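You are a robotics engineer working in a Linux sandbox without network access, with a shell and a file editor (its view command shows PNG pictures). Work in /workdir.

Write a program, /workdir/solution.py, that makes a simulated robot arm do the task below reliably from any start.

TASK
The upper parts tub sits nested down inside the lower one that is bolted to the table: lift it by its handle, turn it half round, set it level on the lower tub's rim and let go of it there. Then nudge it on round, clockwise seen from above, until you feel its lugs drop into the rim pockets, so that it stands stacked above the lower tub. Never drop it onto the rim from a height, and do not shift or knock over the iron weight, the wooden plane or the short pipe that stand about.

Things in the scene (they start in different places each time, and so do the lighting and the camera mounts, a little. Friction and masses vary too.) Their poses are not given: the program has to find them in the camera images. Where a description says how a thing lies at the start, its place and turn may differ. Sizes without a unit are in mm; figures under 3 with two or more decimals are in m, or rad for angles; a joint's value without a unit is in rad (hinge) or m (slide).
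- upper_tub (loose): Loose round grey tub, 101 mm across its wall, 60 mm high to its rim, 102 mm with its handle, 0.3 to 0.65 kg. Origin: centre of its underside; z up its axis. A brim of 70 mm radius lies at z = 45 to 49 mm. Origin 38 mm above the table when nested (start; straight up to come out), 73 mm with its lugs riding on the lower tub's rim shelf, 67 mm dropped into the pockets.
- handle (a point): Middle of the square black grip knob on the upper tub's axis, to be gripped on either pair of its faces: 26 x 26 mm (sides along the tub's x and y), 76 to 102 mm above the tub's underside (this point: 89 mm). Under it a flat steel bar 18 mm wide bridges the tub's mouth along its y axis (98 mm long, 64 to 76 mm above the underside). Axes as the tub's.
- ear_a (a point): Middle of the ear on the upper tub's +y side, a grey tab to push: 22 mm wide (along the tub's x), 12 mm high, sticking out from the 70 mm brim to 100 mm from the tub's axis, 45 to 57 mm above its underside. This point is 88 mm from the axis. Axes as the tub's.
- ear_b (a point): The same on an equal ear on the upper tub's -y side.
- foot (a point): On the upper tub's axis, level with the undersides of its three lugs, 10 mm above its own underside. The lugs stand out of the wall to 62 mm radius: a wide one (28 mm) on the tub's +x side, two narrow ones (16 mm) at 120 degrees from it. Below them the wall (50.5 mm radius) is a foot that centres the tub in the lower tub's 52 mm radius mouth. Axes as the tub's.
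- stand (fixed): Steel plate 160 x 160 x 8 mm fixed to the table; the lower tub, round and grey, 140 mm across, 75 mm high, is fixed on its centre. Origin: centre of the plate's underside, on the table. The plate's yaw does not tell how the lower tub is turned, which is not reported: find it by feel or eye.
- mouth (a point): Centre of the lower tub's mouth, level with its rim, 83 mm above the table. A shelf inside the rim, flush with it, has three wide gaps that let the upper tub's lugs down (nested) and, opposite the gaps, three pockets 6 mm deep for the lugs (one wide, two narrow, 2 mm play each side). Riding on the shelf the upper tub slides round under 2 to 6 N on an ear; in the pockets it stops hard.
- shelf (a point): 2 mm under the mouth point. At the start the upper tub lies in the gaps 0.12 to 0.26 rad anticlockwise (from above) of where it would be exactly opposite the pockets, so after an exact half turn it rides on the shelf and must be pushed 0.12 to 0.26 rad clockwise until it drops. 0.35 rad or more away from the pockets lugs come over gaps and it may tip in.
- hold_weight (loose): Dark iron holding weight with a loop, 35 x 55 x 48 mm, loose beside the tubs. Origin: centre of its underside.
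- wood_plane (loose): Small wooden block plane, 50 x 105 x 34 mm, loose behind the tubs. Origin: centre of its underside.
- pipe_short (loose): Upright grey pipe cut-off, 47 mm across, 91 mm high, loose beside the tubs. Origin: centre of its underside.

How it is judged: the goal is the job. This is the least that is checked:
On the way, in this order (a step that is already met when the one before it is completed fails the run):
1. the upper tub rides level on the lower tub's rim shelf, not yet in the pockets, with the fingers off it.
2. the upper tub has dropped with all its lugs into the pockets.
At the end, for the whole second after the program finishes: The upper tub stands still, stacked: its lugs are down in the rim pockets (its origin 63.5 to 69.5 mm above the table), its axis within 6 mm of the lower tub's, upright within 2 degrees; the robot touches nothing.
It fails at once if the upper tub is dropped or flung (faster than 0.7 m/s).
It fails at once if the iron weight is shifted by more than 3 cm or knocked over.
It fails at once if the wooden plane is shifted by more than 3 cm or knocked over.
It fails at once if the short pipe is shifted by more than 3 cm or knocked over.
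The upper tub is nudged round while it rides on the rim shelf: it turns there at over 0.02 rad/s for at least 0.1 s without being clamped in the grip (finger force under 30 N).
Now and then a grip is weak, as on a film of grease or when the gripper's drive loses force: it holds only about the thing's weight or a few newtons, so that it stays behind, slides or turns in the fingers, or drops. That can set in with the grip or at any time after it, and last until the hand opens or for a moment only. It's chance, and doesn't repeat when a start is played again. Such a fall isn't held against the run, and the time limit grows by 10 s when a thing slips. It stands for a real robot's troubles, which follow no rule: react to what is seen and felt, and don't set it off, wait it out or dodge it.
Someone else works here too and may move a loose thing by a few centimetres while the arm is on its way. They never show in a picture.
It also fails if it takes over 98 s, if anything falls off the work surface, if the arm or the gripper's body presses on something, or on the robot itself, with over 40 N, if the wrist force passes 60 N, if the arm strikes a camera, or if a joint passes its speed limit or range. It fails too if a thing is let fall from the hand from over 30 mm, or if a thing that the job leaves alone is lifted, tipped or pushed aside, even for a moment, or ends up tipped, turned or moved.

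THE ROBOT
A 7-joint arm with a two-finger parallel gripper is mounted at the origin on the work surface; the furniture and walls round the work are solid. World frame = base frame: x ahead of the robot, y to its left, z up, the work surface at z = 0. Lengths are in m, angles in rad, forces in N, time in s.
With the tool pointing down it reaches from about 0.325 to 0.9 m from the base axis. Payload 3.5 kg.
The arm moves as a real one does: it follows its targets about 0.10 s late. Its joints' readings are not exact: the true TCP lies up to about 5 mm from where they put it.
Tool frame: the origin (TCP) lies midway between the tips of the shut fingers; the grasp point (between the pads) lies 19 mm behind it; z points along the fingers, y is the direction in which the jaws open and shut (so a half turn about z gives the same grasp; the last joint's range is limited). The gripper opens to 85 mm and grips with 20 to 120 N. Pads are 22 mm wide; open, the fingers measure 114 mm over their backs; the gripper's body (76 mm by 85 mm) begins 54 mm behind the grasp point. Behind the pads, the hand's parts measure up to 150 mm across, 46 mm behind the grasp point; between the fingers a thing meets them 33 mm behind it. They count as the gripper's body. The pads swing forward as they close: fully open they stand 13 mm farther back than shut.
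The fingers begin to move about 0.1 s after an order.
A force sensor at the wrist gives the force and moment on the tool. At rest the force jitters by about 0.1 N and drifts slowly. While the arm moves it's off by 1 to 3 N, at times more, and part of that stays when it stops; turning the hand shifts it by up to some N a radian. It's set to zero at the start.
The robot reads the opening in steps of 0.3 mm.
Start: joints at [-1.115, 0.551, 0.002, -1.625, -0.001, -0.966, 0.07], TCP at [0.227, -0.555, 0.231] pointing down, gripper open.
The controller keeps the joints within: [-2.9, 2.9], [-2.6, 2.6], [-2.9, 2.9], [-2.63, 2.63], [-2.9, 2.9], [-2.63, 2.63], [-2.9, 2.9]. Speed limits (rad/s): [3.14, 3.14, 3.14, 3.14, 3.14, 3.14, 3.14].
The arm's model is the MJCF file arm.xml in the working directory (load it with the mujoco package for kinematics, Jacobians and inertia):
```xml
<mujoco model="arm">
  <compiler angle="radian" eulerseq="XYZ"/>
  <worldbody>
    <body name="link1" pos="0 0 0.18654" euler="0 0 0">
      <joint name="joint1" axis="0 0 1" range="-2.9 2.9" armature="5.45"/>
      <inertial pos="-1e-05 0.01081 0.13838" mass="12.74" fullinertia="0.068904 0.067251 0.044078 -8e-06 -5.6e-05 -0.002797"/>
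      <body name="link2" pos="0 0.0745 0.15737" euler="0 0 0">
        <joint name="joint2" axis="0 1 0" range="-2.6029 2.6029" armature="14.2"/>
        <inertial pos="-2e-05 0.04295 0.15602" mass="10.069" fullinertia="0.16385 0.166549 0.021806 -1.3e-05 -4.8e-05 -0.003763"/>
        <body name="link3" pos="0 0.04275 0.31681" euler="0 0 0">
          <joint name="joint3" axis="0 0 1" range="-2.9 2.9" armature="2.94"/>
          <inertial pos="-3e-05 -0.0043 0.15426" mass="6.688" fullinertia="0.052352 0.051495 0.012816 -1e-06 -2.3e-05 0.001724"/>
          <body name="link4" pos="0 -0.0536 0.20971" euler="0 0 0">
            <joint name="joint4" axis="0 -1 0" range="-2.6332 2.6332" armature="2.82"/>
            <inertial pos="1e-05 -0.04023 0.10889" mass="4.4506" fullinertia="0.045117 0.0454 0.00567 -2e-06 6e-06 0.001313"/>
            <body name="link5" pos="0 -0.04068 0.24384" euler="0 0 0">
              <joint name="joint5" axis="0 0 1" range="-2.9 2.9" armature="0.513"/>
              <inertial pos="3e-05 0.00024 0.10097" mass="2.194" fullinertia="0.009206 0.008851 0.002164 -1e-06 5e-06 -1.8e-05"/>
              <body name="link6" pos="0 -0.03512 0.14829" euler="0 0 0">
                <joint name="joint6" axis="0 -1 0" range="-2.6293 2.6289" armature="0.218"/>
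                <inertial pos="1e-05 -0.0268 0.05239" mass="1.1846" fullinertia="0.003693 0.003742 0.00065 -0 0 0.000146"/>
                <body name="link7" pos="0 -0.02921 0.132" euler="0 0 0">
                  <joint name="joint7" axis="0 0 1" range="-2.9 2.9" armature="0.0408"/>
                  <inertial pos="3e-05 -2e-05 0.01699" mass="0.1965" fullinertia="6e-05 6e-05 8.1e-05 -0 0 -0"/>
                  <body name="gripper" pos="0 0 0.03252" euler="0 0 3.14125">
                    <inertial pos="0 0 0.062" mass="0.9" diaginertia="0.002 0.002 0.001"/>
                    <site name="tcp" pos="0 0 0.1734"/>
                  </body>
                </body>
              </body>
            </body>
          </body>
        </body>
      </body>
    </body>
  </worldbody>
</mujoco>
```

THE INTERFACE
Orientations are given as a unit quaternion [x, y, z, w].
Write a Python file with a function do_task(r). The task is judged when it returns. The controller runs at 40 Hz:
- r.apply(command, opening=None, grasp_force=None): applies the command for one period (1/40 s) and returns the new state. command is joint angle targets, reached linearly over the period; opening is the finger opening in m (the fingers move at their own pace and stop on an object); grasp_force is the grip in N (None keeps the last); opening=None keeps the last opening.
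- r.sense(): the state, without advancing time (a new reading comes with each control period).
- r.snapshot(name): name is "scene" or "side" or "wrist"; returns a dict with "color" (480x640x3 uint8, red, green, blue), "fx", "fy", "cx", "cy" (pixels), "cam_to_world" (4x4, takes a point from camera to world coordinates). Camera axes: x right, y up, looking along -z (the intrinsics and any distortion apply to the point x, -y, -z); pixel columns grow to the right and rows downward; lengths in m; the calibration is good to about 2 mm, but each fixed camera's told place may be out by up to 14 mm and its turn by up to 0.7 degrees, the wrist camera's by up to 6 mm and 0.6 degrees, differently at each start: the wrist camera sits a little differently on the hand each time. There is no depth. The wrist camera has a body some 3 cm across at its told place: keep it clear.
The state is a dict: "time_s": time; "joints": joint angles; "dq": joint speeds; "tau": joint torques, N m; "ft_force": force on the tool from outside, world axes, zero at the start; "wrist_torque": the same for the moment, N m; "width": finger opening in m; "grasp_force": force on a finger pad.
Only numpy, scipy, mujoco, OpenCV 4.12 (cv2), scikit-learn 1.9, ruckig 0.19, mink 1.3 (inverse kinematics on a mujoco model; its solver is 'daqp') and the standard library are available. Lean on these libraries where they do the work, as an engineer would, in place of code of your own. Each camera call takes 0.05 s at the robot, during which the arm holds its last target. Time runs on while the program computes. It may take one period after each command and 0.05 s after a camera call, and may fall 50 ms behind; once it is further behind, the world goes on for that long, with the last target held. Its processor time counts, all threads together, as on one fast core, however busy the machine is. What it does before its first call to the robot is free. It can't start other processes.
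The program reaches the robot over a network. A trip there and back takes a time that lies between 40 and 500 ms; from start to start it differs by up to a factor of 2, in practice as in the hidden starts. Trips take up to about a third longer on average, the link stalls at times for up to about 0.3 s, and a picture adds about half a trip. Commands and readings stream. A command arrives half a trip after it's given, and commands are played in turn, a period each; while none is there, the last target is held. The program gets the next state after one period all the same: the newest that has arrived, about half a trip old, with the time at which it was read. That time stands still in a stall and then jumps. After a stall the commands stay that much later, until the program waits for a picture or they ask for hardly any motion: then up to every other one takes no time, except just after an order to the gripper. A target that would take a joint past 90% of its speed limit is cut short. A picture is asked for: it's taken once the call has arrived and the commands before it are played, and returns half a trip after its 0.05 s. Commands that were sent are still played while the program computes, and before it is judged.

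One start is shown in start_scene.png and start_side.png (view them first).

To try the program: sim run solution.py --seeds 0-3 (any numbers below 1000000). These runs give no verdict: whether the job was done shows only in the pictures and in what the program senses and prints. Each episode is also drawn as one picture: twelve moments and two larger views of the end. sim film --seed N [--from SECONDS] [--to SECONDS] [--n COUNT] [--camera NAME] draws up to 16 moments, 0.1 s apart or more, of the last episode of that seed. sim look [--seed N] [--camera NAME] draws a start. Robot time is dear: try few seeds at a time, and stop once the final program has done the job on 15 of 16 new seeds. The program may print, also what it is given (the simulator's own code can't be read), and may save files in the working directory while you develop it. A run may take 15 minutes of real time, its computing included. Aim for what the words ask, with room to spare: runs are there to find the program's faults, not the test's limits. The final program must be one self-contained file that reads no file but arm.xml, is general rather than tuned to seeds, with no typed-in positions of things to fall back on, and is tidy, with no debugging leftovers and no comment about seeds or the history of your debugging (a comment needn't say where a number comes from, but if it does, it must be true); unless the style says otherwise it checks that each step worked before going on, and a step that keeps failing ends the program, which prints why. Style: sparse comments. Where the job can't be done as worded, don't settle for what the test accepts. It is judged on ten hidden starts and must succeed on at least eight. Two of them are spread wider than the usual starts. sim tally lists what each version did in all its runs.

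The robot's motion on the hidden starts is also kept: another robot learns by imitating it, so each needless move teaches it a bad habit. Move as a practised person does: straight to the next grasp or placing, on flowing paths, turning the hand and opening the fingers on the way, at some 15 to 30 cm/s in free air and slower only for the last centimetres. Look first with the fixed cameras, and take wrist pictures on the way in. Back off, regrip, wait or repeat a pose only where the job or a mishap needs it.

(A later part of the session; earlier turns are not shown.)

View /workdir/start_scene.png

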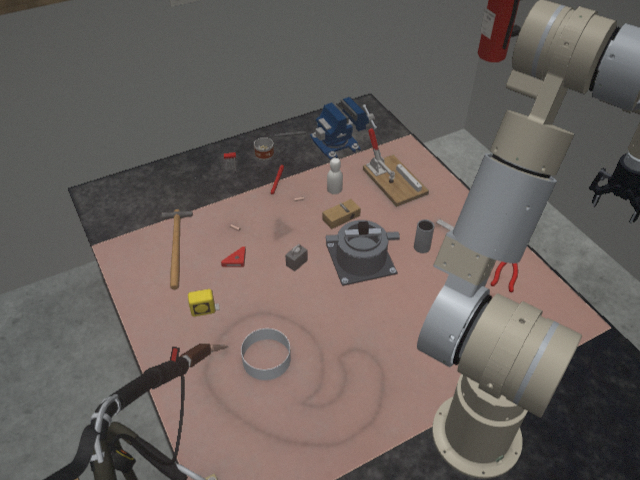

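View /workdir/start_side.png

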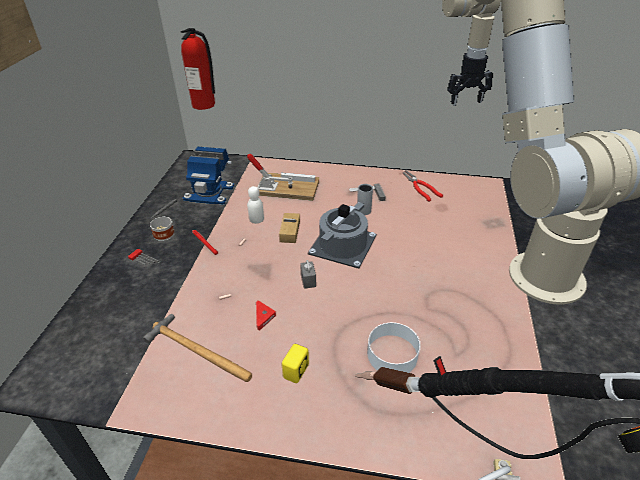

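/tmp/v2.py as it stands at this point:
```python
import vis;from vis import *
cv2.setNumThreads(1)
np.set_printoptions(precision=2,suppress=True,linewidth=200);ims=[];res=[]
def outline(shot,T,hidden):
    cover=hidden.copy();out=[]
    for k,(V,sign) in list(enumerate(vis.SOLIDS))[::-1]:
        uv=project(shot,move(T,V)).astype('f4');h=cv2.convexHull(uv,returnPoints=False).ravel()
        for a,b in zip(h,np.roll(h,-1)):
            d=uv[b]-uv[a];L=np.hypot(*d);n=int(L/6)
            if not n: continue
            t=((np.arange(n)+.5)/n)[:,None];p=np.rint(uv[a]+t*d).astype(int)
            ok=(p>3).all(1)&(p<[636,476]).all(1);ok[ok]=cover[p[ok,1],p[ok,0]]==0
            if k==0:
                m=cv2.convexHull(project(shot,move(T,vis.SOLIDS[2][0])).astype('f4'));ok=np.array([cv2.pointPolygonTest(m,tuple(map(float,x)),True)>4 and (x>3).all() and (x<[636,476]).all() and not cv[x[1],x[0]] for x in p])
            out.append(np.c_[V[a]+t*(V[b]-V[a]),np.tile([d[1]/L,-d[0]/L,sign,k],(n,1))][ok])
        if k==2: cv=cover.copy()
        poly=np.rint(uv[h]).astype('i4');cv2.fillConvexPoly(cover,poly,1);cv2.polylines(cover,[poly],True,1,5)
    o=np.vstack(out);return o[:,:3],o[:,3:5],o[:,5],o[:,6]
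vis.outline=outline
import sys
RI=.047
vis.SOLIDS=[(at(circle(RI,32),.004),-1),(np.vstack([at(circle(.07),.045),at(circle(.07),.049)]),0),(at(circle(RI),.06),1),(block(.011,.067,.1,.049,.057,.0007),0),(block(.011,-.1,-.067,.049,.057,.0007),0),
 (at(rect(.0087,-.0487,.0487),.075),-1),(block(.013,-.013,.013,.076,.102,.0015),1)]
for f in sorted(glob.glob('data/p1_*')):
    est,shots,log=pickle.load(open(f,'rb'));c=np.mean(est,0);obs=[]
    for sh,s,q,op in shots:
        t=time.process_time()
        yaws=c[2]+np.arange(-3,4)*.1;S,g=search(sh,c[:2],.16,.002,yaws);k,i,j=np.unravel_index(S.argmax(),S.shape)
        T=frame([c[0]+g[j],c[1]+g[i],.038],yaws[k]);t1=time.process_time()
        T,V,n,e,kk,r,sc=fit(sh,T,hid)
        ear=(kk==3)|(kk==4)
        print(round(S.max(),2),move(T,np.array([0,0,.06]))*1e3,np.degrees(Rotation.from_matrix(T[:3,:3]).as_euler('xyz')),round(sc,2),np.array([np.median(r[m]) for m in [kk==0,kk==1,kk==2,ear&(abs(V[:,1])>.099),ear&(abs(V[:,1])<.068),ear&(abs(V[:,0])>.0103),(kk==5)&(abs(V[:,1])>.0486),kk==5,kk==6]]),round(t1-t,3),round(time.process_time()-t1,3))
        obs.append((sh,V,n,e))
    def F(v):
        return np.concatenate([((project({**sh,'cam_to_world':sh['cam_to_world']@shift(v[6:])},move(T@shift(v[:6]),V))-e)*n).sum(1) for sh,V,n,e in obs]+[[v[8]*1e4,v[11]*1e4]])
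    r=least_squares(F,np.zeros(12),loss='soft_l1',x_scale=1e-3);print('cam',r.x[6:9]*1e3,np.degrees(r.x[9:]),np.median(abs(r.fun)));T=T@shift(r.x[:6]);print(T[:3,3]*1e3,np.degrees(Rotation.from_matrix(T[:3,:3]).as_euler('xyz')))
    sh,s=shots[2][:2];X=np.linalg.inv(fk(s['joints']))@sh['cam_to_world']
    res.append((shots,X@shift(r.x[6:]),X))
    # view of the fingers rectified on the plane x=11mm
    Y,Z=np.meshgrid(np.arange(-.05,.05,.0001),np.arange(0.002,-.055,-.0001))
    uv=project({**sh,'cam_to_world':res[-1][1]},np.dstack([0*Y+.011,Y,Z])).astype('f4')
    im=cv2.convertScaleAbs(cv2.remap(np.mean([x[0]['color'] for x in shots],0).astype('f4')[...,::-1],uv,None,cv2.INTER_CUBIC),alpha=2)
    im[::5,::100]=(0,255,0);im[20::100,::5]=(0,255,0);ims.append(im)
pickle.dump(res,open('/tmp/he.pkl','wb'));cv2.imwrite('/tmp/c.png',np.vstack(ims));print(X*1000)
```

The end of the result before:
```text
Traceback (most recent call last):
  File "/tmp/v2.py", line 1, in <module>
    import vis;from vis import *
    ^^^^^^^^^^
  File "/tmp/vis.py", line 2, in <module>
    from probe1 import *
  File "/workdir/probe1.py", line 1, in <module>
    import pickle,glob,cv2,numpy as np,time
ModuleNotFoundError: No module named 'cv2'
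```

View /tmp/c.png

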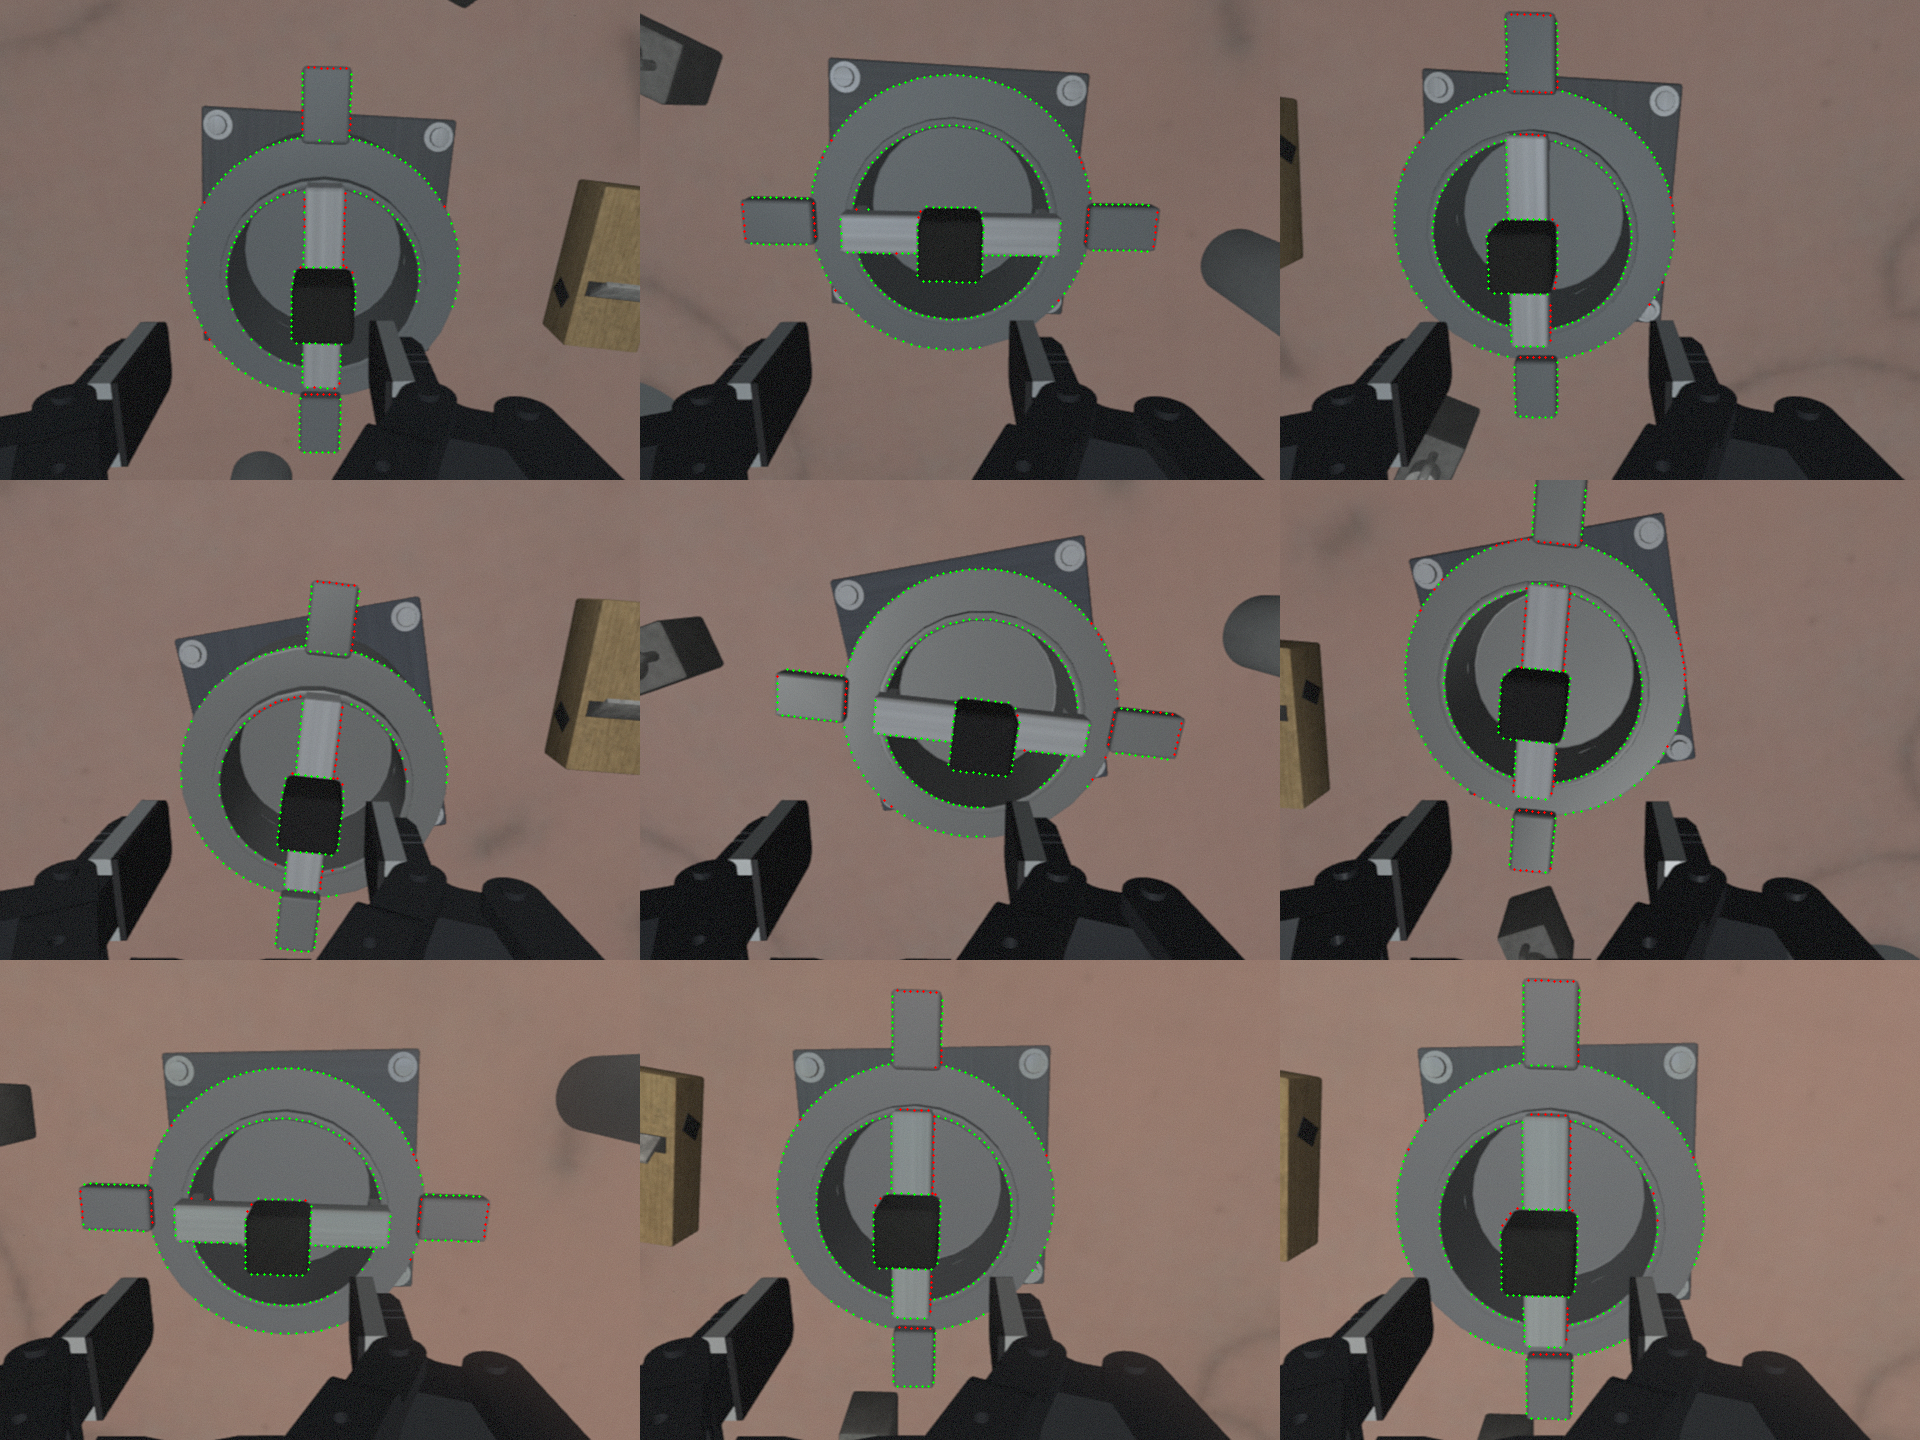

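```bash
cd /workdir; export OMP_NUM_THREADS=1 OPENBLAS_NUM_THREADS=1; python /tmp/v2.py
```

View /tmp/c.png

```text
0.54 [550.9   41.21  98.37] [ -0.25   0.08 -12.4 ] 0.87 [ 0.48 -0.06 -0.08 -1.86 -1.35 -0.3  -0.52  0.82  0.2 ] 0.144 0.109
0.54 [545.94  44.96  98.18] [  0.62  -0.12 -12.42] 0.96 [ 0.5   0.02 -0.06 -0.98 -0.75 -0.26 -0.02  0.26  0.19] 0.161 0.082
0.58 [549.77  49.92  98.38] [  0.45  -0.86 -12.4 ] 0.92 [ 0.59 -0.11 -0.07 -1.47 -0.99 -0.29 -0.22  0.82  0.29] 0.148 0.084
0.56 [549.45  49.91  98.61] [  0.51  -0.86 -12.38] 0.94 [ 0.68 -0.09 -0.02 -0.44 -1.14 -0.21 -0.15  0.65  0.26] 0.146 0.082
0.57 [550.34  49.95  97.98] [  0.36  -0.89 -12.43] 0.91 [ 0.56 -0.08 -0.09 -2.02 -0.88 -0.44 -0.08  0.88  0.14] 0.14 0.078
cam [-3.83  3.5   0.  ] [ 0.19 -0.57  0.  ] 0.4597267524050297
[550.71  45.66  37.24] [  0.12  -0.34 -12.27]
0.57 [526.77 -25.03  96.06] [ -0.07  -0.73 -28.83] 0.85 [ 0.51 -0.01 -0.13 -1.39 -1.73 -0.29 -0.34  0.58  0.2 ] 0.155 0.104
0.54 [521.78 -19.51  95.43] [ -0.36  -0.3  -28.75] 0.91 [ 0.41 -0.07 -0.15 -0.79 -0.67 -0.28  0.07  0.21  0.15] 0.156 0.094
0.57 [527.57 -14.65  95.12] [  0.25  -0.24 -28.75] 0.93 [ 0.51 -0.1  -0.09 -0.93 -1.02 -0.4  -0.16  0.69  0.28] 0.14 0.084
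0.58 [527.59 -14.69  95.34] [  0.28  -0.22 -28.73] 0.92 [ 0.53 -0.1  -0.14 -1.07 -0.85 -0.5   0.37  0.51  0.31] 0.143 0.081
0.54 [527.59 -14.63  94.56] [  0.1   -0.21 -28.75] 0.9 [ 0.36 -0.12 -0.22 -1.62 -1.05 -0.46  0.1   0.66  0.17] 0.148 0.086
cam [-0.82  4.61 -0.  ] [0.12 0.19 0.  ] 0.5030937132757005
[527.46 -20.11  34.25] [ -0.01  -0.44 -28.86]
0.61 [562.68  26.43  97.36] [-0.48 -0.24  9.48] 0.9 [ 0.53 -0.07 -0.05 -1.41 -1.2  -0.41 -0.48  0.88  0.19] 0.155 0.094
0.6 [561.86  33.77  97.38] [ 0.16 -0.09  9.37] 0.93 [ 0.42 -0.04 -0.14 -1.14 -0.79 -0.24  0.09  0.16  0.18] 0.151 0.091
0.63 [569.21  34.53  97.43] [ 0.35 -0.52  9.43] 0.91 [ 0.55 -0.07  0.03 -1.38 -1.14 -0.37 -0.19  0.79  0.18] 0.158 0.087
0.62 [569.07  34.46  97.69] [ 0.33 -0.49  9.47] 0.9 [ 0.56 -0.03  0.04 -1.81 -1.38 -0.27 -0.41  0.77  0.19] 0.151 0.129
0.64 [569.43  34.6   97.2 ] [ 0.24 -0.5   9.32] 0.92 [ 0.4  -0.09 -0.01 -1.4  -1.46 -0.44 -0.02  0.72  0.2 ] 0.155 0.083
cam [2.96 2.61 0.  ] [ 0.19 -0.23 -0.  ] 0.4479274555037779
[566.28  30.57  36.71] [ 0.   -0.3   9.47]
[[   1.09  965.12  261.8    66.15]
 [1000.     -0.97   -0.59   18.48]
 [  -0.31  261.8  -965.12 -141.39]
 [   0.      0.      0.   1000.  ]]
```

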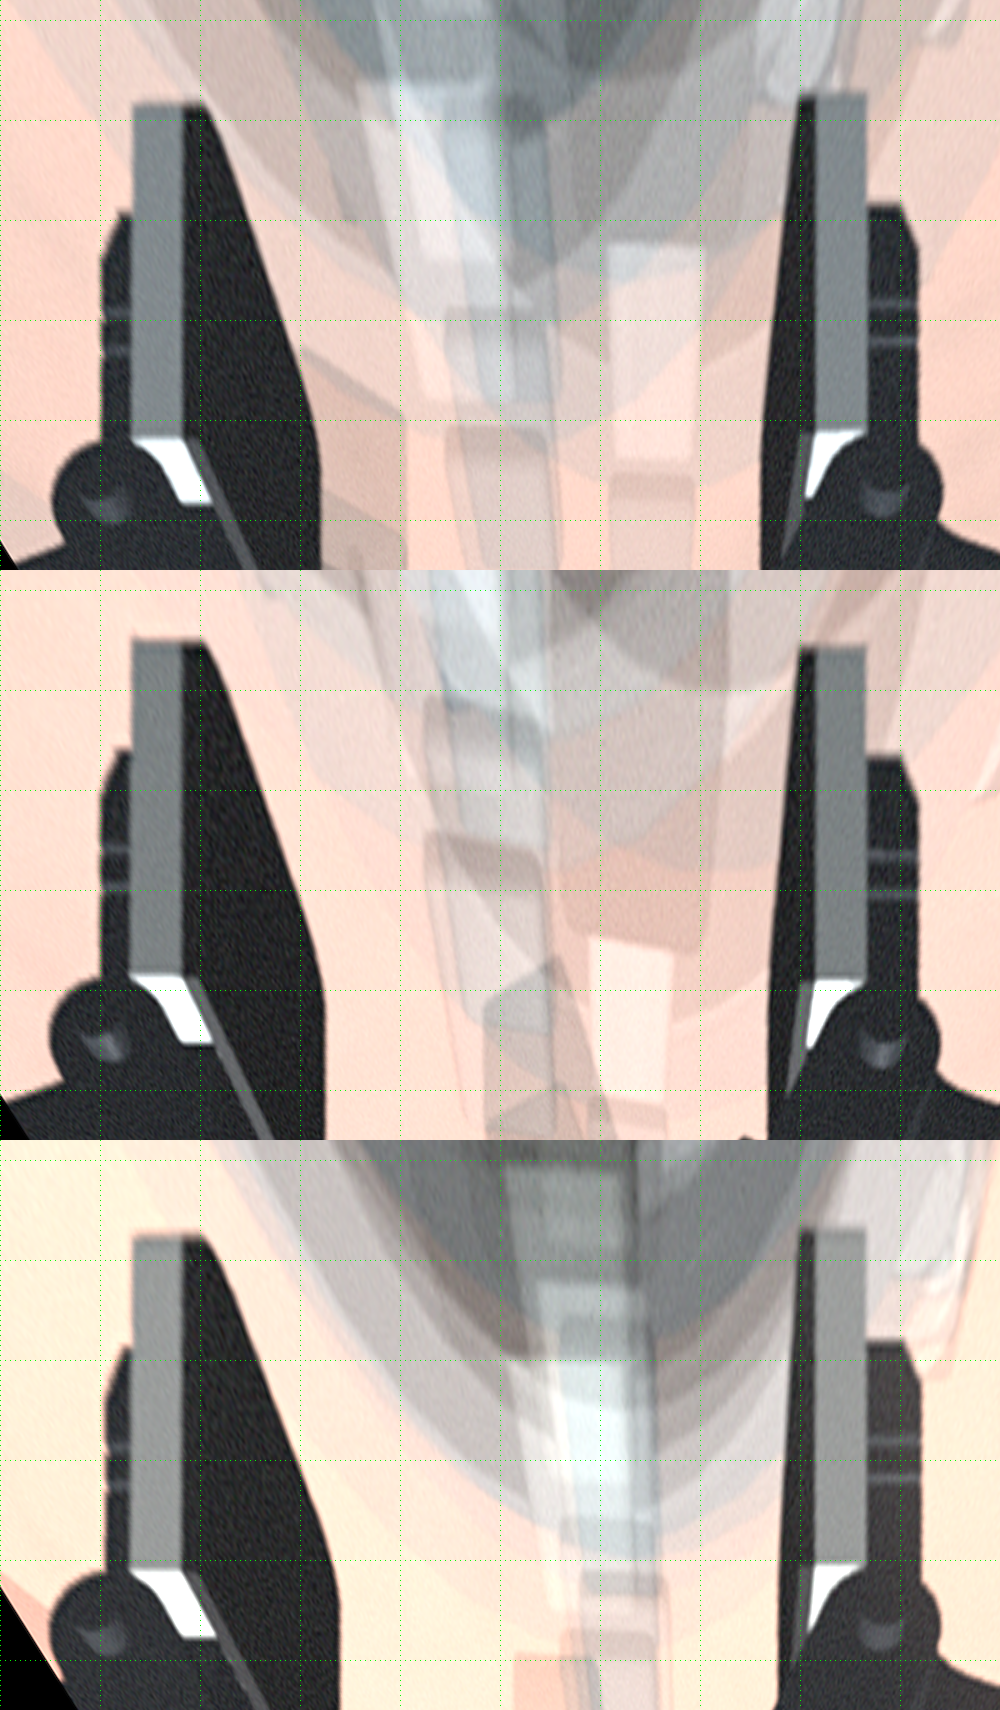

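```bash
cd /workdir; cat > solution.py <<'E'
"""Lift the nested tub, turn it half round, set it on the rim and nudge it into the pockets.

Poses of the hand and the tub are vectors [x, y, z, yaw, tilt about x, tilt about y].
"""
import cv2
import mink
import mujoco
import numpy as np
from ruckig import InputParameter, Ruckig, Trajectory
from scipy.interpolate import BPoly
from scipy.optimize import least_squares
from scipy.spatial.transform import Rotation

cv2.setNumThreads(1)

DT = 1 / 40
NESTED, RIDING, SEATED = 0.038, 0.073, 0.067  # heights of the tub's origin
CARRY = RIDING + 0.005  # lugs clear of the shelf, foot still guided by the mouth
SHELF = 0.081
GRIP_HEIGHT, LOOK_HEIGHT = 0.070, 0.147  # TCP above the tub's origin
PUSH_RADIUS, PUSH_HEIGHT = 0.090, 0.038
KNOB, EAR = 0.026, 0.022
LOOK_OPENING, CLEAR_OPENING = 0.060, 0.044
GRIP_FORCE = 50.0
LEVEL = np.radians(2.0)
WRIST_RANGE = 2.8
DOWN = np.diag([1.0, -1.0, -1.0, 1.0])


class Failure(Exception):
    pass


# ---------------------------------------------------------------- geometry

def rigid(v):
    """Transform from a translation and a rotation vector."""
    T = np.eye(4)
    T[:3, :3] = cv2.Rodrigues(np.array(v[3:], float))[0]
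    T[:3, 3] = v[:3]
    return T


def matrix(pose):
    x, y, z, yaw, tilt_x, tilt_y = pose
    return rigid([x, y, z, tilt_x, tilt_y, 0]) @ rigid([0, 0, 0, 0, 0, yaw])


def vector(T, near_yaw=0.0, period=2 * np.pi):
    lean = np.array([-T[1, 2], T[0, 2]])
    sine = np.linalg.norm(lean)
    lean *= np.arctan2(sine, T[2, 2]) / max(sine, 1e-12)
    upright = rigid([0, 0, 0, *-lean, 0]) @ T
    return np.r_[T[:3, 3], nearest(np.arctan2(upright[1, 0], upright[0, 0]), near_yaw, period), lean]


def nearest(angle, target, period):
    return angle + period * np.round((target - angle) / period)


def tilt(pose):
    return np.hypot(*pose[4:])


def transform(T, points):
    return points @ T[:3, :3].T + T[:3, 3]


def raised(pose, height):
    return pose + [0, 0, height, 0, 0, 0]


def on_axis(tub, height, yaw):
    return np.r_[transform(matrix(tub), np.array([0, 0, height])), yaw, tub[4:]]


def disc(radius, z):
    a = np.linspace(0, 2 * np.pi, 40, endpoint=False)
    return np.c_[radius * np.cos(a), radius * np.sin(a), np.full(len(a), z)]


def slab(half_x, y0, y1, z):
    return np.array([[half_x, y0, z], [half_x, y1, z], [-half_x, y1, z], [-half_x, y0, z]])


def block(half_x, y0, y1, z0, z1, bevel):
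    return np.vstack([slab(half_x - bevel, y0 + bevel, y1 - bevel, z) for z in (z0, z1)]
                     + [slab(half_x, y0 + bevel, y1 - bevel, z) for z in (z0 + bevel, z1 - bevel)]
                     + [slab(half_x - bevel, y0, y1, z) for z in (z0 + bevel, z1 - bevel)])


# ---------------------------------------------------------------- vision

# For the template search, bottom first: top face, depth, shade of the side, shade of the top.
SHADED_PARTS = [
    (disc(0.070, 0.049), 0.079, 55, 125),
    (slab(0.011, 0.070, 0.100, 0.057), 0.012, 70, 125),
    (slab(0.011, -0.100, -0.070, 0.057), 0.012, 70, 125),
    (disc(0.0505, 0.060), 0.011, 65, 125),
    (disc(0.047, 0.060), 0.0, 75, 75),
    (slab(0.009, -0.049, 0.049, 0.076), 0.012, 90, 190),
    (slab(0.013, -0.013, 0.013, 0.102), 0.026, 15, 20),
]
# For the edge fit, top first: vertices, and +1 / -1 / 0 for darker than / brighter than / unlike
# what surrounds it. Knob, bar, ears, mouth, brim.
OUTLINED_PARTS = [
    (block(0.013, -0.013, 0.013, 0.076, 0.102, 0.0018), 1),
    (slab(0.0084, -0.0487, 0.0487, 0.075), -1),
    (block(0.011, 0.0665, 0.1005, 0.049, 0.057, 0.0007), 0),
    (block(0.011, -0.1005, -0.0665, 0.049, 0.057, 0.0007), 0),
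    (disc(0.047, 0.060), 1),
    (np.vstack([disc(0.070, 0.045), disc(0.070, 0.049)]), 0),
]
MOUTH_PART, FLOOR = 4, disc(0.0468, 0.004)


class View:
    """A picture, with its camera's intrinsics and told pose."""

    def __init__(self, shot):
        self.pose = np.array(shot["cam_to_world"])
        self.focal = np.array([-shot["fx"], shot["fy"]])
        self.centre = np.array([shot["cx"], shot["cy"]])
        self.image = cv2.GaussianBlur(shot["color"].astype(np.float32), (0, 0), 0.9)

    def project(self, to_camera, points):
        p = transform(to_camera, points)
        return self.centre + self.focal * p[..., :2] / p[..., 2:]

    def sample(self, pixels):
        return cv2.remap(self.image, pixels.astype(np.float32), None, cv2.INTER_LINEAR,
                         borderMode=cv2.BORDER_REPLICATE)

    def edges(self, pixels, normals, signs, reach):
        """The strongest edge along each normal, and whether there is one."""
        steps = np.arange(-reach - 2, reach + 3)
        profile = self.sample(pixels[:, None] + steps[:, None] * normals[:, None])
        slope = (profile[:, 2:] - profile[:, :-2]) / 2
        strength = np.where(signs[:, None] == 0, np.sqrt((slope ** 2).mean(2)),
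                            signs[:, None] * slope.mean(2))
        rows, k = np.arange(len(pixels)), strength[:, 1:-1].argmax(1) + 1
        before, peak, after = (strength[rows, k + i] for i in (-1, 0, 1))
        offset = steps[k + 1] + 0.5 * (after - before) / np.maximum(2 * peak - before - after, 1e-6)
        found = (peak > 1.5) & (peak > before) & (peak > after)
        return pixels + offset[:, None] * normals, found

    def align(self, to_camera, points, normals, targets, scale, stiffness):
        """Move a body's pose so that its edge points project onto the target edges."""
        def residuals(v):
            miss = self.project(to_camera @ rigid(v), points) - targets
            return np.r_[(miss * normals).sum(1), v * stiffness]

        fit = least_squares(residuals, np.zeros(6), loss="cauchy", f_scale=scale,
                            x_scale=[1e-3] * 3 + [1e-2] * 3, max_nfev=6)
        return to_camera @ rigid(fit.x), fit.fun[:-6]


def search_tub(view, camera, centre, span, cell, yaws, height):
    """Best match of a shaded template in the picture rectified to a level plane: (score, pose)."""
    plane, eye = height + 0.062, camera[:3, 3]
    half = int(0.11 / cell)
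    grid = cell * np.arange(-int(span / cell) - half, int(span / cell) + half + 1)
    x, y = np.meshgrid(centre[0] + grid, centre[1] + grid)
    colour = view.sample(view.project(np.linalg.inv(camera), np.dstack([x, y, np.full_like(x, plane)])))
    bright, dark = np.maximum.reduce(cv2.split(colour)), np.minimum.reduce(cv2.split(colour))
    grey, tint = (bright + dark) / 2, (bright - dark) / (bright + 20)

    def to_template(points):
        flat = eye + (points - eye) * (plane - eye[2]) / (points[:, 2:] - eye[2])
        return np.rint(16 * ((flat[:, :2] - centre) / cell + half)).astype(np.int32)

    def correlate(image, kernel):
        return cv2.matchTemplate(image, kernel.astype(np.float32), cv2.TM_CCORR)

    matches = []
    for yaw in yaws:
        T = matrix([*centre, height, yaw, 0, 0])
        drawn = np.zeros((2 * half + 1, 2 * half + 1), np.uint8)
        for face, depth, side_shade, top_shade in SHADED_PARTS:
            top, bottom = (to_template(transform(T, face - [0, 0, d])) for d in (0, depth))
            cv2.fillConvexPoly(drawn, cv2.convexHull(np.vstack([top, bottom])), side_shade, shift=4)
            cv2.fillConvexPoly(drawn, top, top_shade, shift=4)
        mask = drawn > 0
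        area, template = mask.sum(), (drawn - drawn[mask].mean()) * mask
        spread = np.maximum(correlate(grey ** 2, mask) - correlate(grey, mask) ** 2 / area, 0)
        score = correlate(grey, template / np.linalg.norm(template)) / np.sqrt(spread + 25 * area)
        score -= 2 * correlate(tint, mask) / area
        i, j = np.unravel_index(score.argmax(), score.shape)
        matches.append((score[i, j], np.array([x[0, j + half], y[i + half, 0], height, yaw, 0, 0])))
    return max(matches, key=lambda match: match[0])


def tub_outline(view, to_camera, hidden):
    """Points, image normals and contrast signs along the tub's visible edges."""
    height, width = hidden.shape
    rows = []

    def trace(vertices, sign, covered):
        pixels = view.project(to_camera, vertices).astype(np.float32)
        hull = cv2.convexHull(pixels, returnPoints=False).ravel()
        a, b = hull, np.roll(hull, -1)
        sides = pixels[b] - pixels[a]
        lengths = np.linalg.norm(sides, axis=1)
        counts = np.minimum(lengths // 6, 100).astype(int)
        k = np.repeat(np.arange(len(hull)), counts)
        t = ((np.arange(len(k)) - (np.cumsum(counts) - counts)[k] + 0.5) / counts[k])[:, None]
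        at = np.rint(pixels[a[k]] + t * sides[k]).astype(int)
        seen = ((at > 3) & (at < [width - 4, height - 4])).all(1)
        seen[seen] = covered[at[seen, 1], at[seen, 0]] == 0
        rows.append(np.c_[vertices[a[k]] * (1 - t) + vertices[b[k]] * t,
                          sides[k, ::-1] * [1, -1] / lengths[k, None], np.full(len(k), sign)][seen])
        return np.rint(pixels[hull]).astype(np.int32)

    covered = hidden.copy()
    for index, (vertices, sign) in enumerate(OUTLINED_PARTS):
        polygon = trace(vertices, sign, covered)
        cv2.polylines(covered, [polygon], True, 1, 7)
        if index == MOUTH_PART:
            trace(FLOOR, -1, covered | cv2.fillConvexPoly(np.ones_like(covered), polygon, 0))
        cv2.fillConvexPoly(covered, polygon, 1)
    rows = np.vstack(rows)
    return rows[:, :3], rows[:, 3:5], rows[:, 5]


def fit_tub(view, to_camera, hidden, reaches=(14, 8, 4, 3)):
    """Refine the tub's pose in the camera: (share of its edges that match, pose)."""
    for reach in reaches:
        points, normals, signs = tub_outline(view, to_camera, hidden)
        if len(points) < 60:
            return 0.0, to_camera
        targets, found = view.edges(view.project(to_camera, points), normals, signs, reach)
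        to_camera, miss = view.align(to_camera, points[found], normals[found], targets[found],
                                     reach / 5, np.zeros(6))
    return (abs(miss) < 1.5).sum() / len(points), to_camera


def pad_edges(side):
    """Edges of a pad's grey flank in the tool frame at LOOK_OPENING: points, ways to the brighter side."""
    inner, outer, tip, heel = 0.0317, 0.0366, -0.0075, -0.0409
    lines = [((inner, tip - 0.002), (inner, heel + 0.002), (1, 0), 16),
             ((outer, tip - 0.014), (outer, heel + 0.002), (-1, 0), 10),
             ((inner + 0.0007, heel), (outer - 0.0015, heel), (0, -1), 8)]
    rows = np.vstack([np.c_[np.linspace(a, b, n), np.tile(way, (n, 1))] for a, b, way, n in lines])
    return (np.c_[np.full(len(rows), 0.011), side * rows[:, 0], rows[:, 1]],
            np.c_[np.zeros(len(rows)), side * rows[:, 2], rows[:, 3]])


def fit_mount(view, mount):
    """Refine the camera's pose on the hand from the pads, keeping its tilt: (share matched, pose)."""
    to_camera = np.linalg.inv(mount)
    grey = np.sqrt(view.image.mean(2))
    slope_y, slope_x = np.gradient(grey)
    offsets = np.mgrid[-45:46, -45:46].reshape(2, -1).T
    pads = []
    for side in (-1, 1):
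        points, ways = pad_edges(side)
        pixels = view.project(to_camera, points)
        along = view.project(to_camera, points + 1e-3 * np.cross(ways, [1, 0, 0])) - pixels
        normals = along[:, ::-1] * [1, -1] / np.linalg.norm(along, axis=1, keepdims=True)
        across = view.project(to_camera, points + 1e-3 * ways) - pixels
        normals *= np.sign((normals * across).sum(1, keepdims=True))
        u, v = np.clip(np.rint(pixels).astype(int) + offsets[:, None], 0, np.array(grey.shape[::-1]) - 1).T
        slope = slope_x[v, u] * normals[:, :1] + slope_y[v, u] * normals[:, 1:]
        pads.append((points, normals, pixels + offsets[np.minimum(slope, 0.5).sum(0).argmax()]))
    points, normals, pixels = (np.vstack(column) for column in zip(*pads))
    for reach in (6, 3, 2):
        targets, found = view.edges(pixels, normals, np.ones(len(points)), reach)
        to_camera, miss = view.align(to_camera, points[found], normals[found], targets[found],
                                     reach / 2, np.array([0, 0, 0, 1e4, 1e4, 50]))
        pixels = view.project(to_camera, points)
    return (abs(miss) < 1.5).sum() / len(points), np.linalg.inv(to_camera)


def finger_mask(view, mount, opening):
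    mask = np.zeros(view.image.shape[:2], np.uint8)
    for side in (-1, 1):
        y = side * (opening / 2 + np.array([-0.0015, 0.016, 0.035]))
        corners = np.vstack([slab(0.013, y[0], y[1], 0.0), slab(0.016, y[0], y[2], -0.05)])
        pixels = view.project(np.linalg.inv(mount), corners)
        cv2.fillConvexPoly(mask, cv2.convexHull(np.rint(pixels).astype(np.int32)), 1)
    return mask


# ---------------------------------------------------------------- motion

class Arm:
    def __init__(self, robot):
        self.robot = robot
        model = mujoco.MjModel.from_xml_path("arm.xml")
        self.config = mink.Configuration(model)
        self.tool = mink.FrameTask("tcp", "site", position_cost=1.0, orientation_cost=1.0)
        self.elbow = mink.PostureTask(model, cost=[0, 0, 1, 0, 0, 0, 0])
        self.state = robot.sense()
        self.joints = np.array(self.state["joints"])
        self.pose = vector(self.forward(self.joints) @ DOWN)
        self.swivel = self.joints[2]
        self.opening = LOOK_OPENING

    def forward(self, joints):
        self.config.update(np.array(joints))
        return self.config.get_transform_frame_to_world("tcp", "site").as_matrix()

    def inverse(self, pose, swivel, joints, iterations=2):
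        self.tool.set_target(mink.SE3.from_matrix(matrix(pose) @ DOWN))
        self.elbow.set_target(np.array([0, 0, swivel, 0, 0, 0, 0]))
        self.config.update(joints)
        for _ in range(iterations):
            step = mink.solve_ik(self.config, [self.tool, self.elbow], 1.0, "daqp", damping=1e-6)
            self.config.integrate_inplace(step, 1.0)
        return self.config.q.copy()

    def felt_pose(self):
        return vector(self.forward(self.state["joints"]) @ DOWN, self.pose[3])

    def grip_yaw(self, tub, turn):
        """Hand yaw across the bar, and elbow swivel, that leave the wrist room to turn clockwise."""
        neutral = np.arctan2(tub[1], tub[0])
        yaw = nearest(tub[3] + np.pi / 2, neutral + turn / 2, np.pi)
        for swivel in sorted(np.arange(-10, 11) * 0.1, key=abs):
            joints = self.joints
            for pose in np.linspace(self.pose, on_axis(tub, GRIP_HEIGHT, neutral), 4):
                joints = self.inverse(pose, swivel, joints)
            wrist = joints[6] + neutral - yaw
            if -WRIST_RANGE < wrist < WRIST_RANGE - turn:
                return yaw, swivel
        raise Failure("the wrist cannot make the turn from here")

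    def step(self, pose=None):
        """Send one period's target. Tells whether a new reading came."""
        if pose is not None:
            self.pose = pose
            self.joints = self.inverse(pose, self.swivel, self.joints)
        before = self.state["time_s"]
        self.state = self.robot.apply(self.joints, opening=self.opening, grasp_force=GRIP_FORCE)
        return self.state["time_s"] > before

    def wait(self, done, timeout):
        end = self.state["time_s"] + timeout
        while not done() and self.state["time_s"] < end:
            self.step()
        return done()

    def settle(self):
        self.wait(lambda: abs(self.state["joints"] - self.joints).max() < 0.001, 1.0)

    def glide(self, controls, speed, accel=0.7, swivel=None, stop=None):
        """Follow a Bezier curve from the present target. Brakes and returns False if stop() holds."""
        curve = BPoly(np.array([self.pose, *controls])[:, None], [0, 1])
        u = np.linspace(0, 1, 200)
        strides = np.diff(curve(u), axis=0) * [1, 1, 1, 0.1, 0.2, 0.2]
        arc = np.r_[0, np.cumsum(np.linalg.norm(strides, axis=1) + 1e-9)]
        swivels = [self.swivel, self.swivel if swivel is None else swivel]
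        limits, profile = InputParameter(1), Trajectory(1)
        limits.target_position = [arc[-1]]
        limits.max_velocity, limits.max_acceleration, limits.max_jerk = [speed], [accel], [6 * accel]
        Ruckig(1).calculate(limits, profile)
        time, rate, stopping = 0.0, 1.0, False
        while time < profile.duration and rate > 0:
            time = min(time + rate * DT, profile.duration)
            done = profile.at_time(time)[0][0]
            self.swivel = np.interp(done, [0, arc[-1]], swivels)
            self.step(curve(np.interp(done, arc, u)))
            stopping = stopping or bool(stop and stop())
            rate -= 0.2 * stopping
        return not stopping

    def feel(self, path, length, speed, stop):
        """Creep along path(distance) until stop() holds, pausing whenever the readings stall."""
        done, stale = 0.0, 0
        while done < length and not stop():
            if stale < 2:
                done = min(done + speed * DT, length)
            stale = 0 if self.step(path(done)) else stale + 1
        return done

    def look(self, camera):
        view = View(self.robot.snapshot(camera))
        self.state = self.robot.sense()
        return view


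# ---------------------------------------------------------------- the job

class Job:
    def __init__(self, robot):
        self.arm = Arm(robot)
        self.told_mount = self.mount = None
        self.unloaded = None

    def force(self):
        return self.arm.state["ft_force"] - self.unloaded

    def tare(self):
        self.unloaded = np.array(self.arm.state["ft_force"])

    def find_tub(self):
        """Rough pose from the fixed cameras, searching the arm's reach ahead of it."""
        for _ in range(3):
            views = [self.arm.look(name) for name in ("scene", "side")]
            yaws = np.arange(-6, 6) * np.pi / 12
            matches = [search_tub(v, v.pose, np.array([0.6, 0.0]), 0.36, 0.005, yaws, NESTED) for v in views]
            (_, other), (score, best) = sorted(matches, key=lambda match: match[0])
            print('coarse', matches)  # DEV
            if score > 0.33:
                other[3] = nearest(other[3], best[3], np.pi)
                agree = np.linalg.norm(other[:2] - best[:2]) < 0.07 and abs(other[3] - best[3]) < 0.6
                return (best + other) / 2 if agree else best
        raise Failure("the fixed cameras do not show the tub")

    def wrist_view(self):
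        """A wrist picture, the hand's pose when it was taken and the fingers' mask."""
        view = self.arm.look("wrist")
        hand = view.pose @ np.linalg.inv(self.told_mount)
        return view, hand, finger_mask(view, self.mount, self.arm.state["width"])

    def track(self, expected):
        """The tub's pose from a wrist picture if it is about where expected, else None."""
        view, hand, hidden = self.wrist_view()
        camera = hand @ self.mount
        share, to_camera = fit_tub(view, np.linalg.inv(camera) @ matrix(expected), hidden, (10, 5, 3))
        print('track', self.arm.state['time_s'], share, (vector(camera @ to_camera, expected[3], np.pi) - expected) * 1e3)  # DEV
        return vector(camera @ to_camera, expected[3], np.pi) if share > 0.6 else None

    def survey(self, guess, yaws, heights):
        """Find the tub from above. If it stands level, calibrate the camera on it and on the pads."""
        for _ in range(3):
            view, hand, hidden = self.wrist_view()
            camera = hand @ self.mount
            fits = []
            for height in heights:
                _, rough = search_tub(view, camera, guess[:2], 0.05, 0.003, guess[3] + yaws, height)
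                fits.append(fit_tub(view, np.linalg.inv(camera) @ matrix(rough), hidden))
                if fits[-1][0] > 0.8:
                    break
            share, to_camera = max(fits, key=lambda fit: fit[0])
            tub = vector(camera @ to_camera, guess[3], np.pi)
            print('survey', self.arm.state['time_s'], [f[0] for f in fits], tub * 1e3)  # DEV
            if share < 0.6:
                continue
            if tilt(tub) > LEVEL:
                return tub
            camera[:3, :3] = rigid([0, 0, 0, *-tub[4:], 0])[:3, :3] @ camera[:3, :3]
            share, mount = fit_mount(view, np.linalg.inv(hand) @ camera)
            print('mount', share, (mount - self.told_mount)[:3, 3] * 1e3, vector(hand @ mount @ to_camera, guess[3], np.pi) * 1e3)  # DEV
            if share > 0.7:
                self.mount = mount
                return vector(hand @ mount @ to_camera, guess[3], np.pi) * [1, 1, 1, 1, 0, 0]
        raise Failure("the wrist camera cannot make out the tub and the pads")

    def run(self):
        arm = self.arm
        self.told_mount = self.mount = np.linalg.inv(arm.forward(arm.joints)) @ arm.look("wrist").pose
        tub = self.find_tub()
        yaw, swivel = arm.grip_yaw(tub, np.pi + 0.5)
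        above = on_axis(tub, LOOK_HEIGHT, yaw)
        arm.glide([raised(above, 0.04), above], 0.3, swivel=swivel)
        tub = self.survey(tub, np.arange(-3, 4) * 0.12, [NESTED])
        self.tare()
        yaw = nearest(tub[3] + np.pi / 2, yaw, np.pi)
        grip = on_axis(tub, GRIP_HEIGHT, yaw)
        arm.opening = CLEAR_OPENING
        arm.glide([raised(grip, 0.07), raised(grip, 0.04), grip], 0.15)
        arm.opening = 0.0
        arm.wait(lambda: arm.state['grasp_force'] > 25, 1.5)
        up = raised(grip, CARRY - NESTED)
        arm.glide([up], 0.1)
        self.track(raised(tub, CARRY - NESTED))
        arm.glide([up - [0, 0, 0, np.pi, 0, 0]], 0.17, 0.35)
        arm.glide([raised(arm.pose, RIDING - CARRY)], 0.02)
        arm.wait(lambda: False, 0.6)
        arm.glide([raised(arm.pose, -0.001)], 0.02)
        arm.wait(lambda: False, 0.6)
        arm.opening = CLEAR_OPENING
        arm.wait(lambda: arm.state['width'] > 0.032, 1.5)
        tub = self.track(raised(tub, RIDING - NESTED) - [0, 0, 0, np.pi, 0, 0])
        self.tare()
        yaw = nearest(tub[3] + np.pi / 2, arm.pose[3], np.pi)
        offset = CLEAR_OPENING / 2 - EAR / 2 - 0.003

        def beside(d):
            a = yaw - d / PUSH_RADIUS
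            return np.r_[transform(matrix([*tub[:3], a, 0, 0]), np.array([-PUSH_RADIUS, offset, PUSH_HEIGHT])), a, 0, 0]
        top = raised(beside(0), GRIP_HEIGHT - PUSH_HEIGHT)
        arm.glide([top, top, top, beside(0)], 0.18)
        d = arm.feel(beside, 0.035, 0.007, lambda: np.linalg.norm(self.force()) > 12)
        arm.wait(lambda: False, 0.6)
        arm.glide([beside(d - 0.008)], 0.03)
        self.track(raised(tub, SEATED - RIDING) - [0, 0, 0, (d - 0.007) / PUSH_RADIUS, 0, 0])
        arm.glide([raised(arm.pose, 0.07)], 0.2)
        self.track(raised(tub, SEATED - RIDING) - [0, 0, 0, (d - 0.007) / PUSH_RADIUS, 0, 0])


def do_task(r):
    try:
        Job(r).run()
    except Failure as reason:
        print("Stopped:", reason)
E
cat > mkdev.py <<'E'
import sys
src=open('solution.py').read()+'''
import pickle,os,time as _t
np.set_printoptions(precision=2,suppress=True,linewidth=200)
class _R:
    def __init__(s,r): s.r=r;s.log=[];s.shots=[]
    def sense(s): return s.r.sense()
    def apply(s,q,opening=None,grasp_force=None):
        HOOK
        st=s.r.apply(q,opening=opening,grasp_force=grasp_force);s.log.append((np.array(q),opening,st));return st
    def snapshot(s,n):
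        x=s.r.snapshot(n);s.shots.append((n,x,s.r.sense(),len(s.log)));return x
_do=do_task
def do_task(r):
    R=_R(r)
    try: _do(R)
    finally:
        n='data/TAG_%d.pkl'%os.getpid();print(n);pickle.dump((R.log,R.shots),open(n,'wb'))
'''
open('dev.py','w').write(src.replace('TAG',sys.argv[1]).replace('HOOK',open(sys.argv[2]).read().strip().replace('\n','\n        ') if len(sys.argv)>2 else 'pass'))
E
cat > /tmp/t.py <<'E'
import sys;sys.path.insert(0,'/workdir')
from solution import *
import pickle,glob,time
np.set_printoptions(precision=2,suppress=True,linewidth=200)
class R:
    def __init__(s,d):s.d=d
    def sense(s):return s.d['s']
    def snapshot(s,n):return s.d[n]
for f in sorted(glob.glob('data/p0_*')):
    j=Job(R(pickle.load(open(f,'rb'))));t=time.process_time();tub=j.find_tub();print(j.arm.grip_yaw(tub,np.pi+.5),time.process_time()-t)
for shots,X,X0 in pickle.load(open('/tmp/he.pkl','rb')):
    print('ref',(X-X0)[:3,3]*1e3)
    for sh,s,q,op in shots:
        j=Job(R({'s':s,'wrist':sh}));j.mount=j.told_mount=X0;p=j.arm.pose.copy()
        t=time.process_time();j.survey(np.r_[p[:2],.038,vector(j.arm.forward(shots[0][2])@DOWN)[3]-np.pi/2,0,0],np.arange(-3,4)*.12,[NESTED]);print(time.process_time()-t)
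E
export OMP_NUM_THREADS=1 OPENBLAS_NUM_THREADS=1; python /tmp/t.py
```

```text
coarse [(np.float64(0.6400502320427396), array([0.56, 0.04, 0.04, 0.26, 0.  , 0.  ])), (np.float64(0.636927433311164), array([0.56, 0.03, 0.04, 0.26, 0.  , 0.  ]))]
(np.float64(1.832595714594046), np.float64(0.0)) 0.32635831800000004
coarse [(np.float64(0.6510945533304096), array([ 0.51,  0.01,  0.04, -0.52,  0.  ,  0.  ])), (np.float64(0.5845583412806347), array([ 0.54,  0.01,  0.04, -0.52,  0.  ,  0.  ]))]
(np.float64(1.0471975511965979), np.float64(0.0)) 0.3703245700000002
coarse [(np.float64(0.6043309397122498), array([0.46, 0.01, 0.04, 0.  , 0.  , 0.  ])), (np.float64(0.564215485633105), array([ 0.46, -0.01,  0.04,  0.  ,  0.  ,  0.  ]))]
(np.float64(1.5707963267948966), np.float64(0.0)) 0.15463917999999977
coarse [(np.float64(0.642440379240397), array([ 0.53,  0.05,  0.04, -0.26,  0.  ,  0.  ])), (np.float64(0.4506256013379297), array([ 0.54,  0.07,  0.04, -0.26,  0.  ,  0.  ]))]
(np.float64(1.3089969389957472), np.float64(0.0)) 0.13209937299999996
coarse [(np.float64(0.639793527560982), array([ 0.62,  0.05,  0.04, -0.26,  0.  ,  0.  ])), (np.float64(0.5854696219132882), array([ 0.61,  0.06,  0.04, -0.26,  0.  ,  0.  ]))]
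(np.float64(1.3089969389957472), np.float64(0.0)) 0.1299942589999996
coarse [(np.float64(0.5874466317117861), array([ 0.56,  0.04,  0.04, -0.26,  0.  ,  0.  ])), (np.float64(0.5622071323767065), array([ 0.57,  0.05,  0.04, -0.26,  0.  ,  0.  ]))]
(np.float64(1.3089969389957472), np.float64(0.0)) 0.17186196799999998
coarse [(np.float64(0.6241164568527028), array([0.45, 0.03, 0.04, 0.  , 0.  , 0.  ])), (np.float64(0.5791968204507362), array([0.47, 0.04, 0.04, 0.  , 0.  , 0.  ]))]
(np.float64(1.5707963267948966), np.float64(0.0)) 0.13124372100000015
coarse [(np.float64(0.6650131721416125), array([ 0.64, -0.04,  0.04,  0.  ,  0.  ,  0.  ])), (np.float64(0.542577537603647), array([ 0.61, -0.04,  0.04,  0.  ,  0.  ,  0.  ]))]
(np.float64(1.5707963267948966), np.float64(0.0)) 0.1422207560000004
ref [ 3.38 -3.83  0.92]
survey 4.275 [np.float64(0.9161073825503355)] [ 550.79   41.14   38.63 -216.46   -2.38    2.2 ]
mount 1.0 [ 2.98 -2.03  2.1 ] [ 549.35   45.27   36.32 -225.03   -0.07   -0.02]
0.5531895080000004
survey 6.0417 [np.float64(0.9683908045977011)] [ 546.21   45.49   38.36 -216.23    9.38   -3.55]
mount 1.0 [ 3.62 -3.28  1.98] [ 549.43   45.51   36.42 -220.23   -0.      0.03]
0.2147671330000005
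survey 7.8333 [np.float64(0.9542857142857143)] [ 550.61   49.99   38.72 -216.56    2.72  -15.62]
mount 1.0 [ 2.87 -4.07  1.57] [ 549.61   45.56   36.33 -217.46   -0.01   -0.07]
0.22348241899999977
survey 9.0583 [np.float64(0.9498680738786279)] [ 550.4    50.08   38.76 -216.68    3.51  -16.69]
mount 1.0 [ 2.79 -4.18  1.5 ] [ 549.61   45.58   36.36 -217.25   -0.01   -0.06]
0.19146562099999986
survey 10.2917 [np.float64(0.932475884244373)] [ 551.32   50.     38.24 -216.71    2.22  -17.19]
mount 1.0 [ 2.93 -4.3   1.52] [ 549.25   45.54   35.86 -216.84   -0.01   -0.07]
0.19381356299999997
ref [ 4.45 -0.82  1.21]
survey 4.25 [np.float64(0.9204152249134948)] [ 527.4   -25.24   36.12 -501.94   -4.48  -11.39]
mount 1.0 [ 4.52  0.4  -0.32] [ 526.05  -19.85   36.53 -503.64    0.      0.02]
0.3063848689999995
survey 6.0667 [np.float64(0.9051987767584098)] [ 521.99  -19.9    35.75 -503.25   -5.64   -1.42]
mount 1.0 [ 5.07 -0.79 -0.51] [ 526.5   -19.63   36.43 -500.42    0.01    0.05]
0.2157929559999996
survey 7.875 [np.float64(0.9413407821229051)] [ 527.83  -14.58   35.37 -503.17    1.96   -5.38]
mount 1.0 [ 4.35 -2.18 -1.04] [ 526.37  -19.68   36.12 -495.45   -0.01   -0.01]
0.21540467500000027
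survey 9.025 [np.float64(0.9309462915601023)] [ 527.8   -14.62   35.67 -502.91    1.9    -5.54]
mount 1.0 [ 4.35 -2.2  -1.04] [ 526.46  -19.66   36.41 -495.13   -0.01   -0.01]
0.24801657300000013
survey 10.2583 [np.float64(0.9238095238095239)] [ 527.83  -14.61   34.99 -504.35    1.04   -5.81]
mount 1.0 [ 4.44 -2.31 -1.05] [ 526.06  -19.61   35.75 -496.12   -0.01   -0.01]
0.24946064799999945
ref [2.52 2.96 0.68]
survey 4.2167 [np.float64(0.95625)] [562.99  26.19  37.68 164.19  -5.84  -4.64]
mount 1.0 [1.62 4.58 1.11] [565.23  30.42  36.16 155.81   0.01  -0.08]
0.23258754500000034
survey 6.0333 [np.float64(0.9411764705882353)] [561.97  33.91  37.62 163.99   1.99   0.19]
mount 1.0 [2.54 3.78 1.11] [565.27  30.51  36.49 158.51   0.01   0.03]
0.2320066159999996
survey 7.8333 [np.float64(0.9556213017751479)] [569.62  34.84  37.72 164.85   6.35  -7.03]
mount 1.0 [2.11 2.85 0.66] [565.34  30.36  36.56 162.91  -0.    -0.01]
0.23330781000000034
survey 9.0417 [np.float64(0.9459459459459459)] [569.52  34.77  37.88 164.51   5.55  -7.81]
mount 1.0 [2.22 2.76 0.69] [565.31  30.57  36.74 162.79  -0.    -0.01]
0.262105869
survey 10.225 [np.float64(0.9297658862876255)] [569.92  34.89  37.39 164.84   5.56  -7.96]
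mount 1.0 [2.24 2.73 0.68] [565.13  30.29  36.25 163.27  -0.    -0.01]
0.22417554500000048
```

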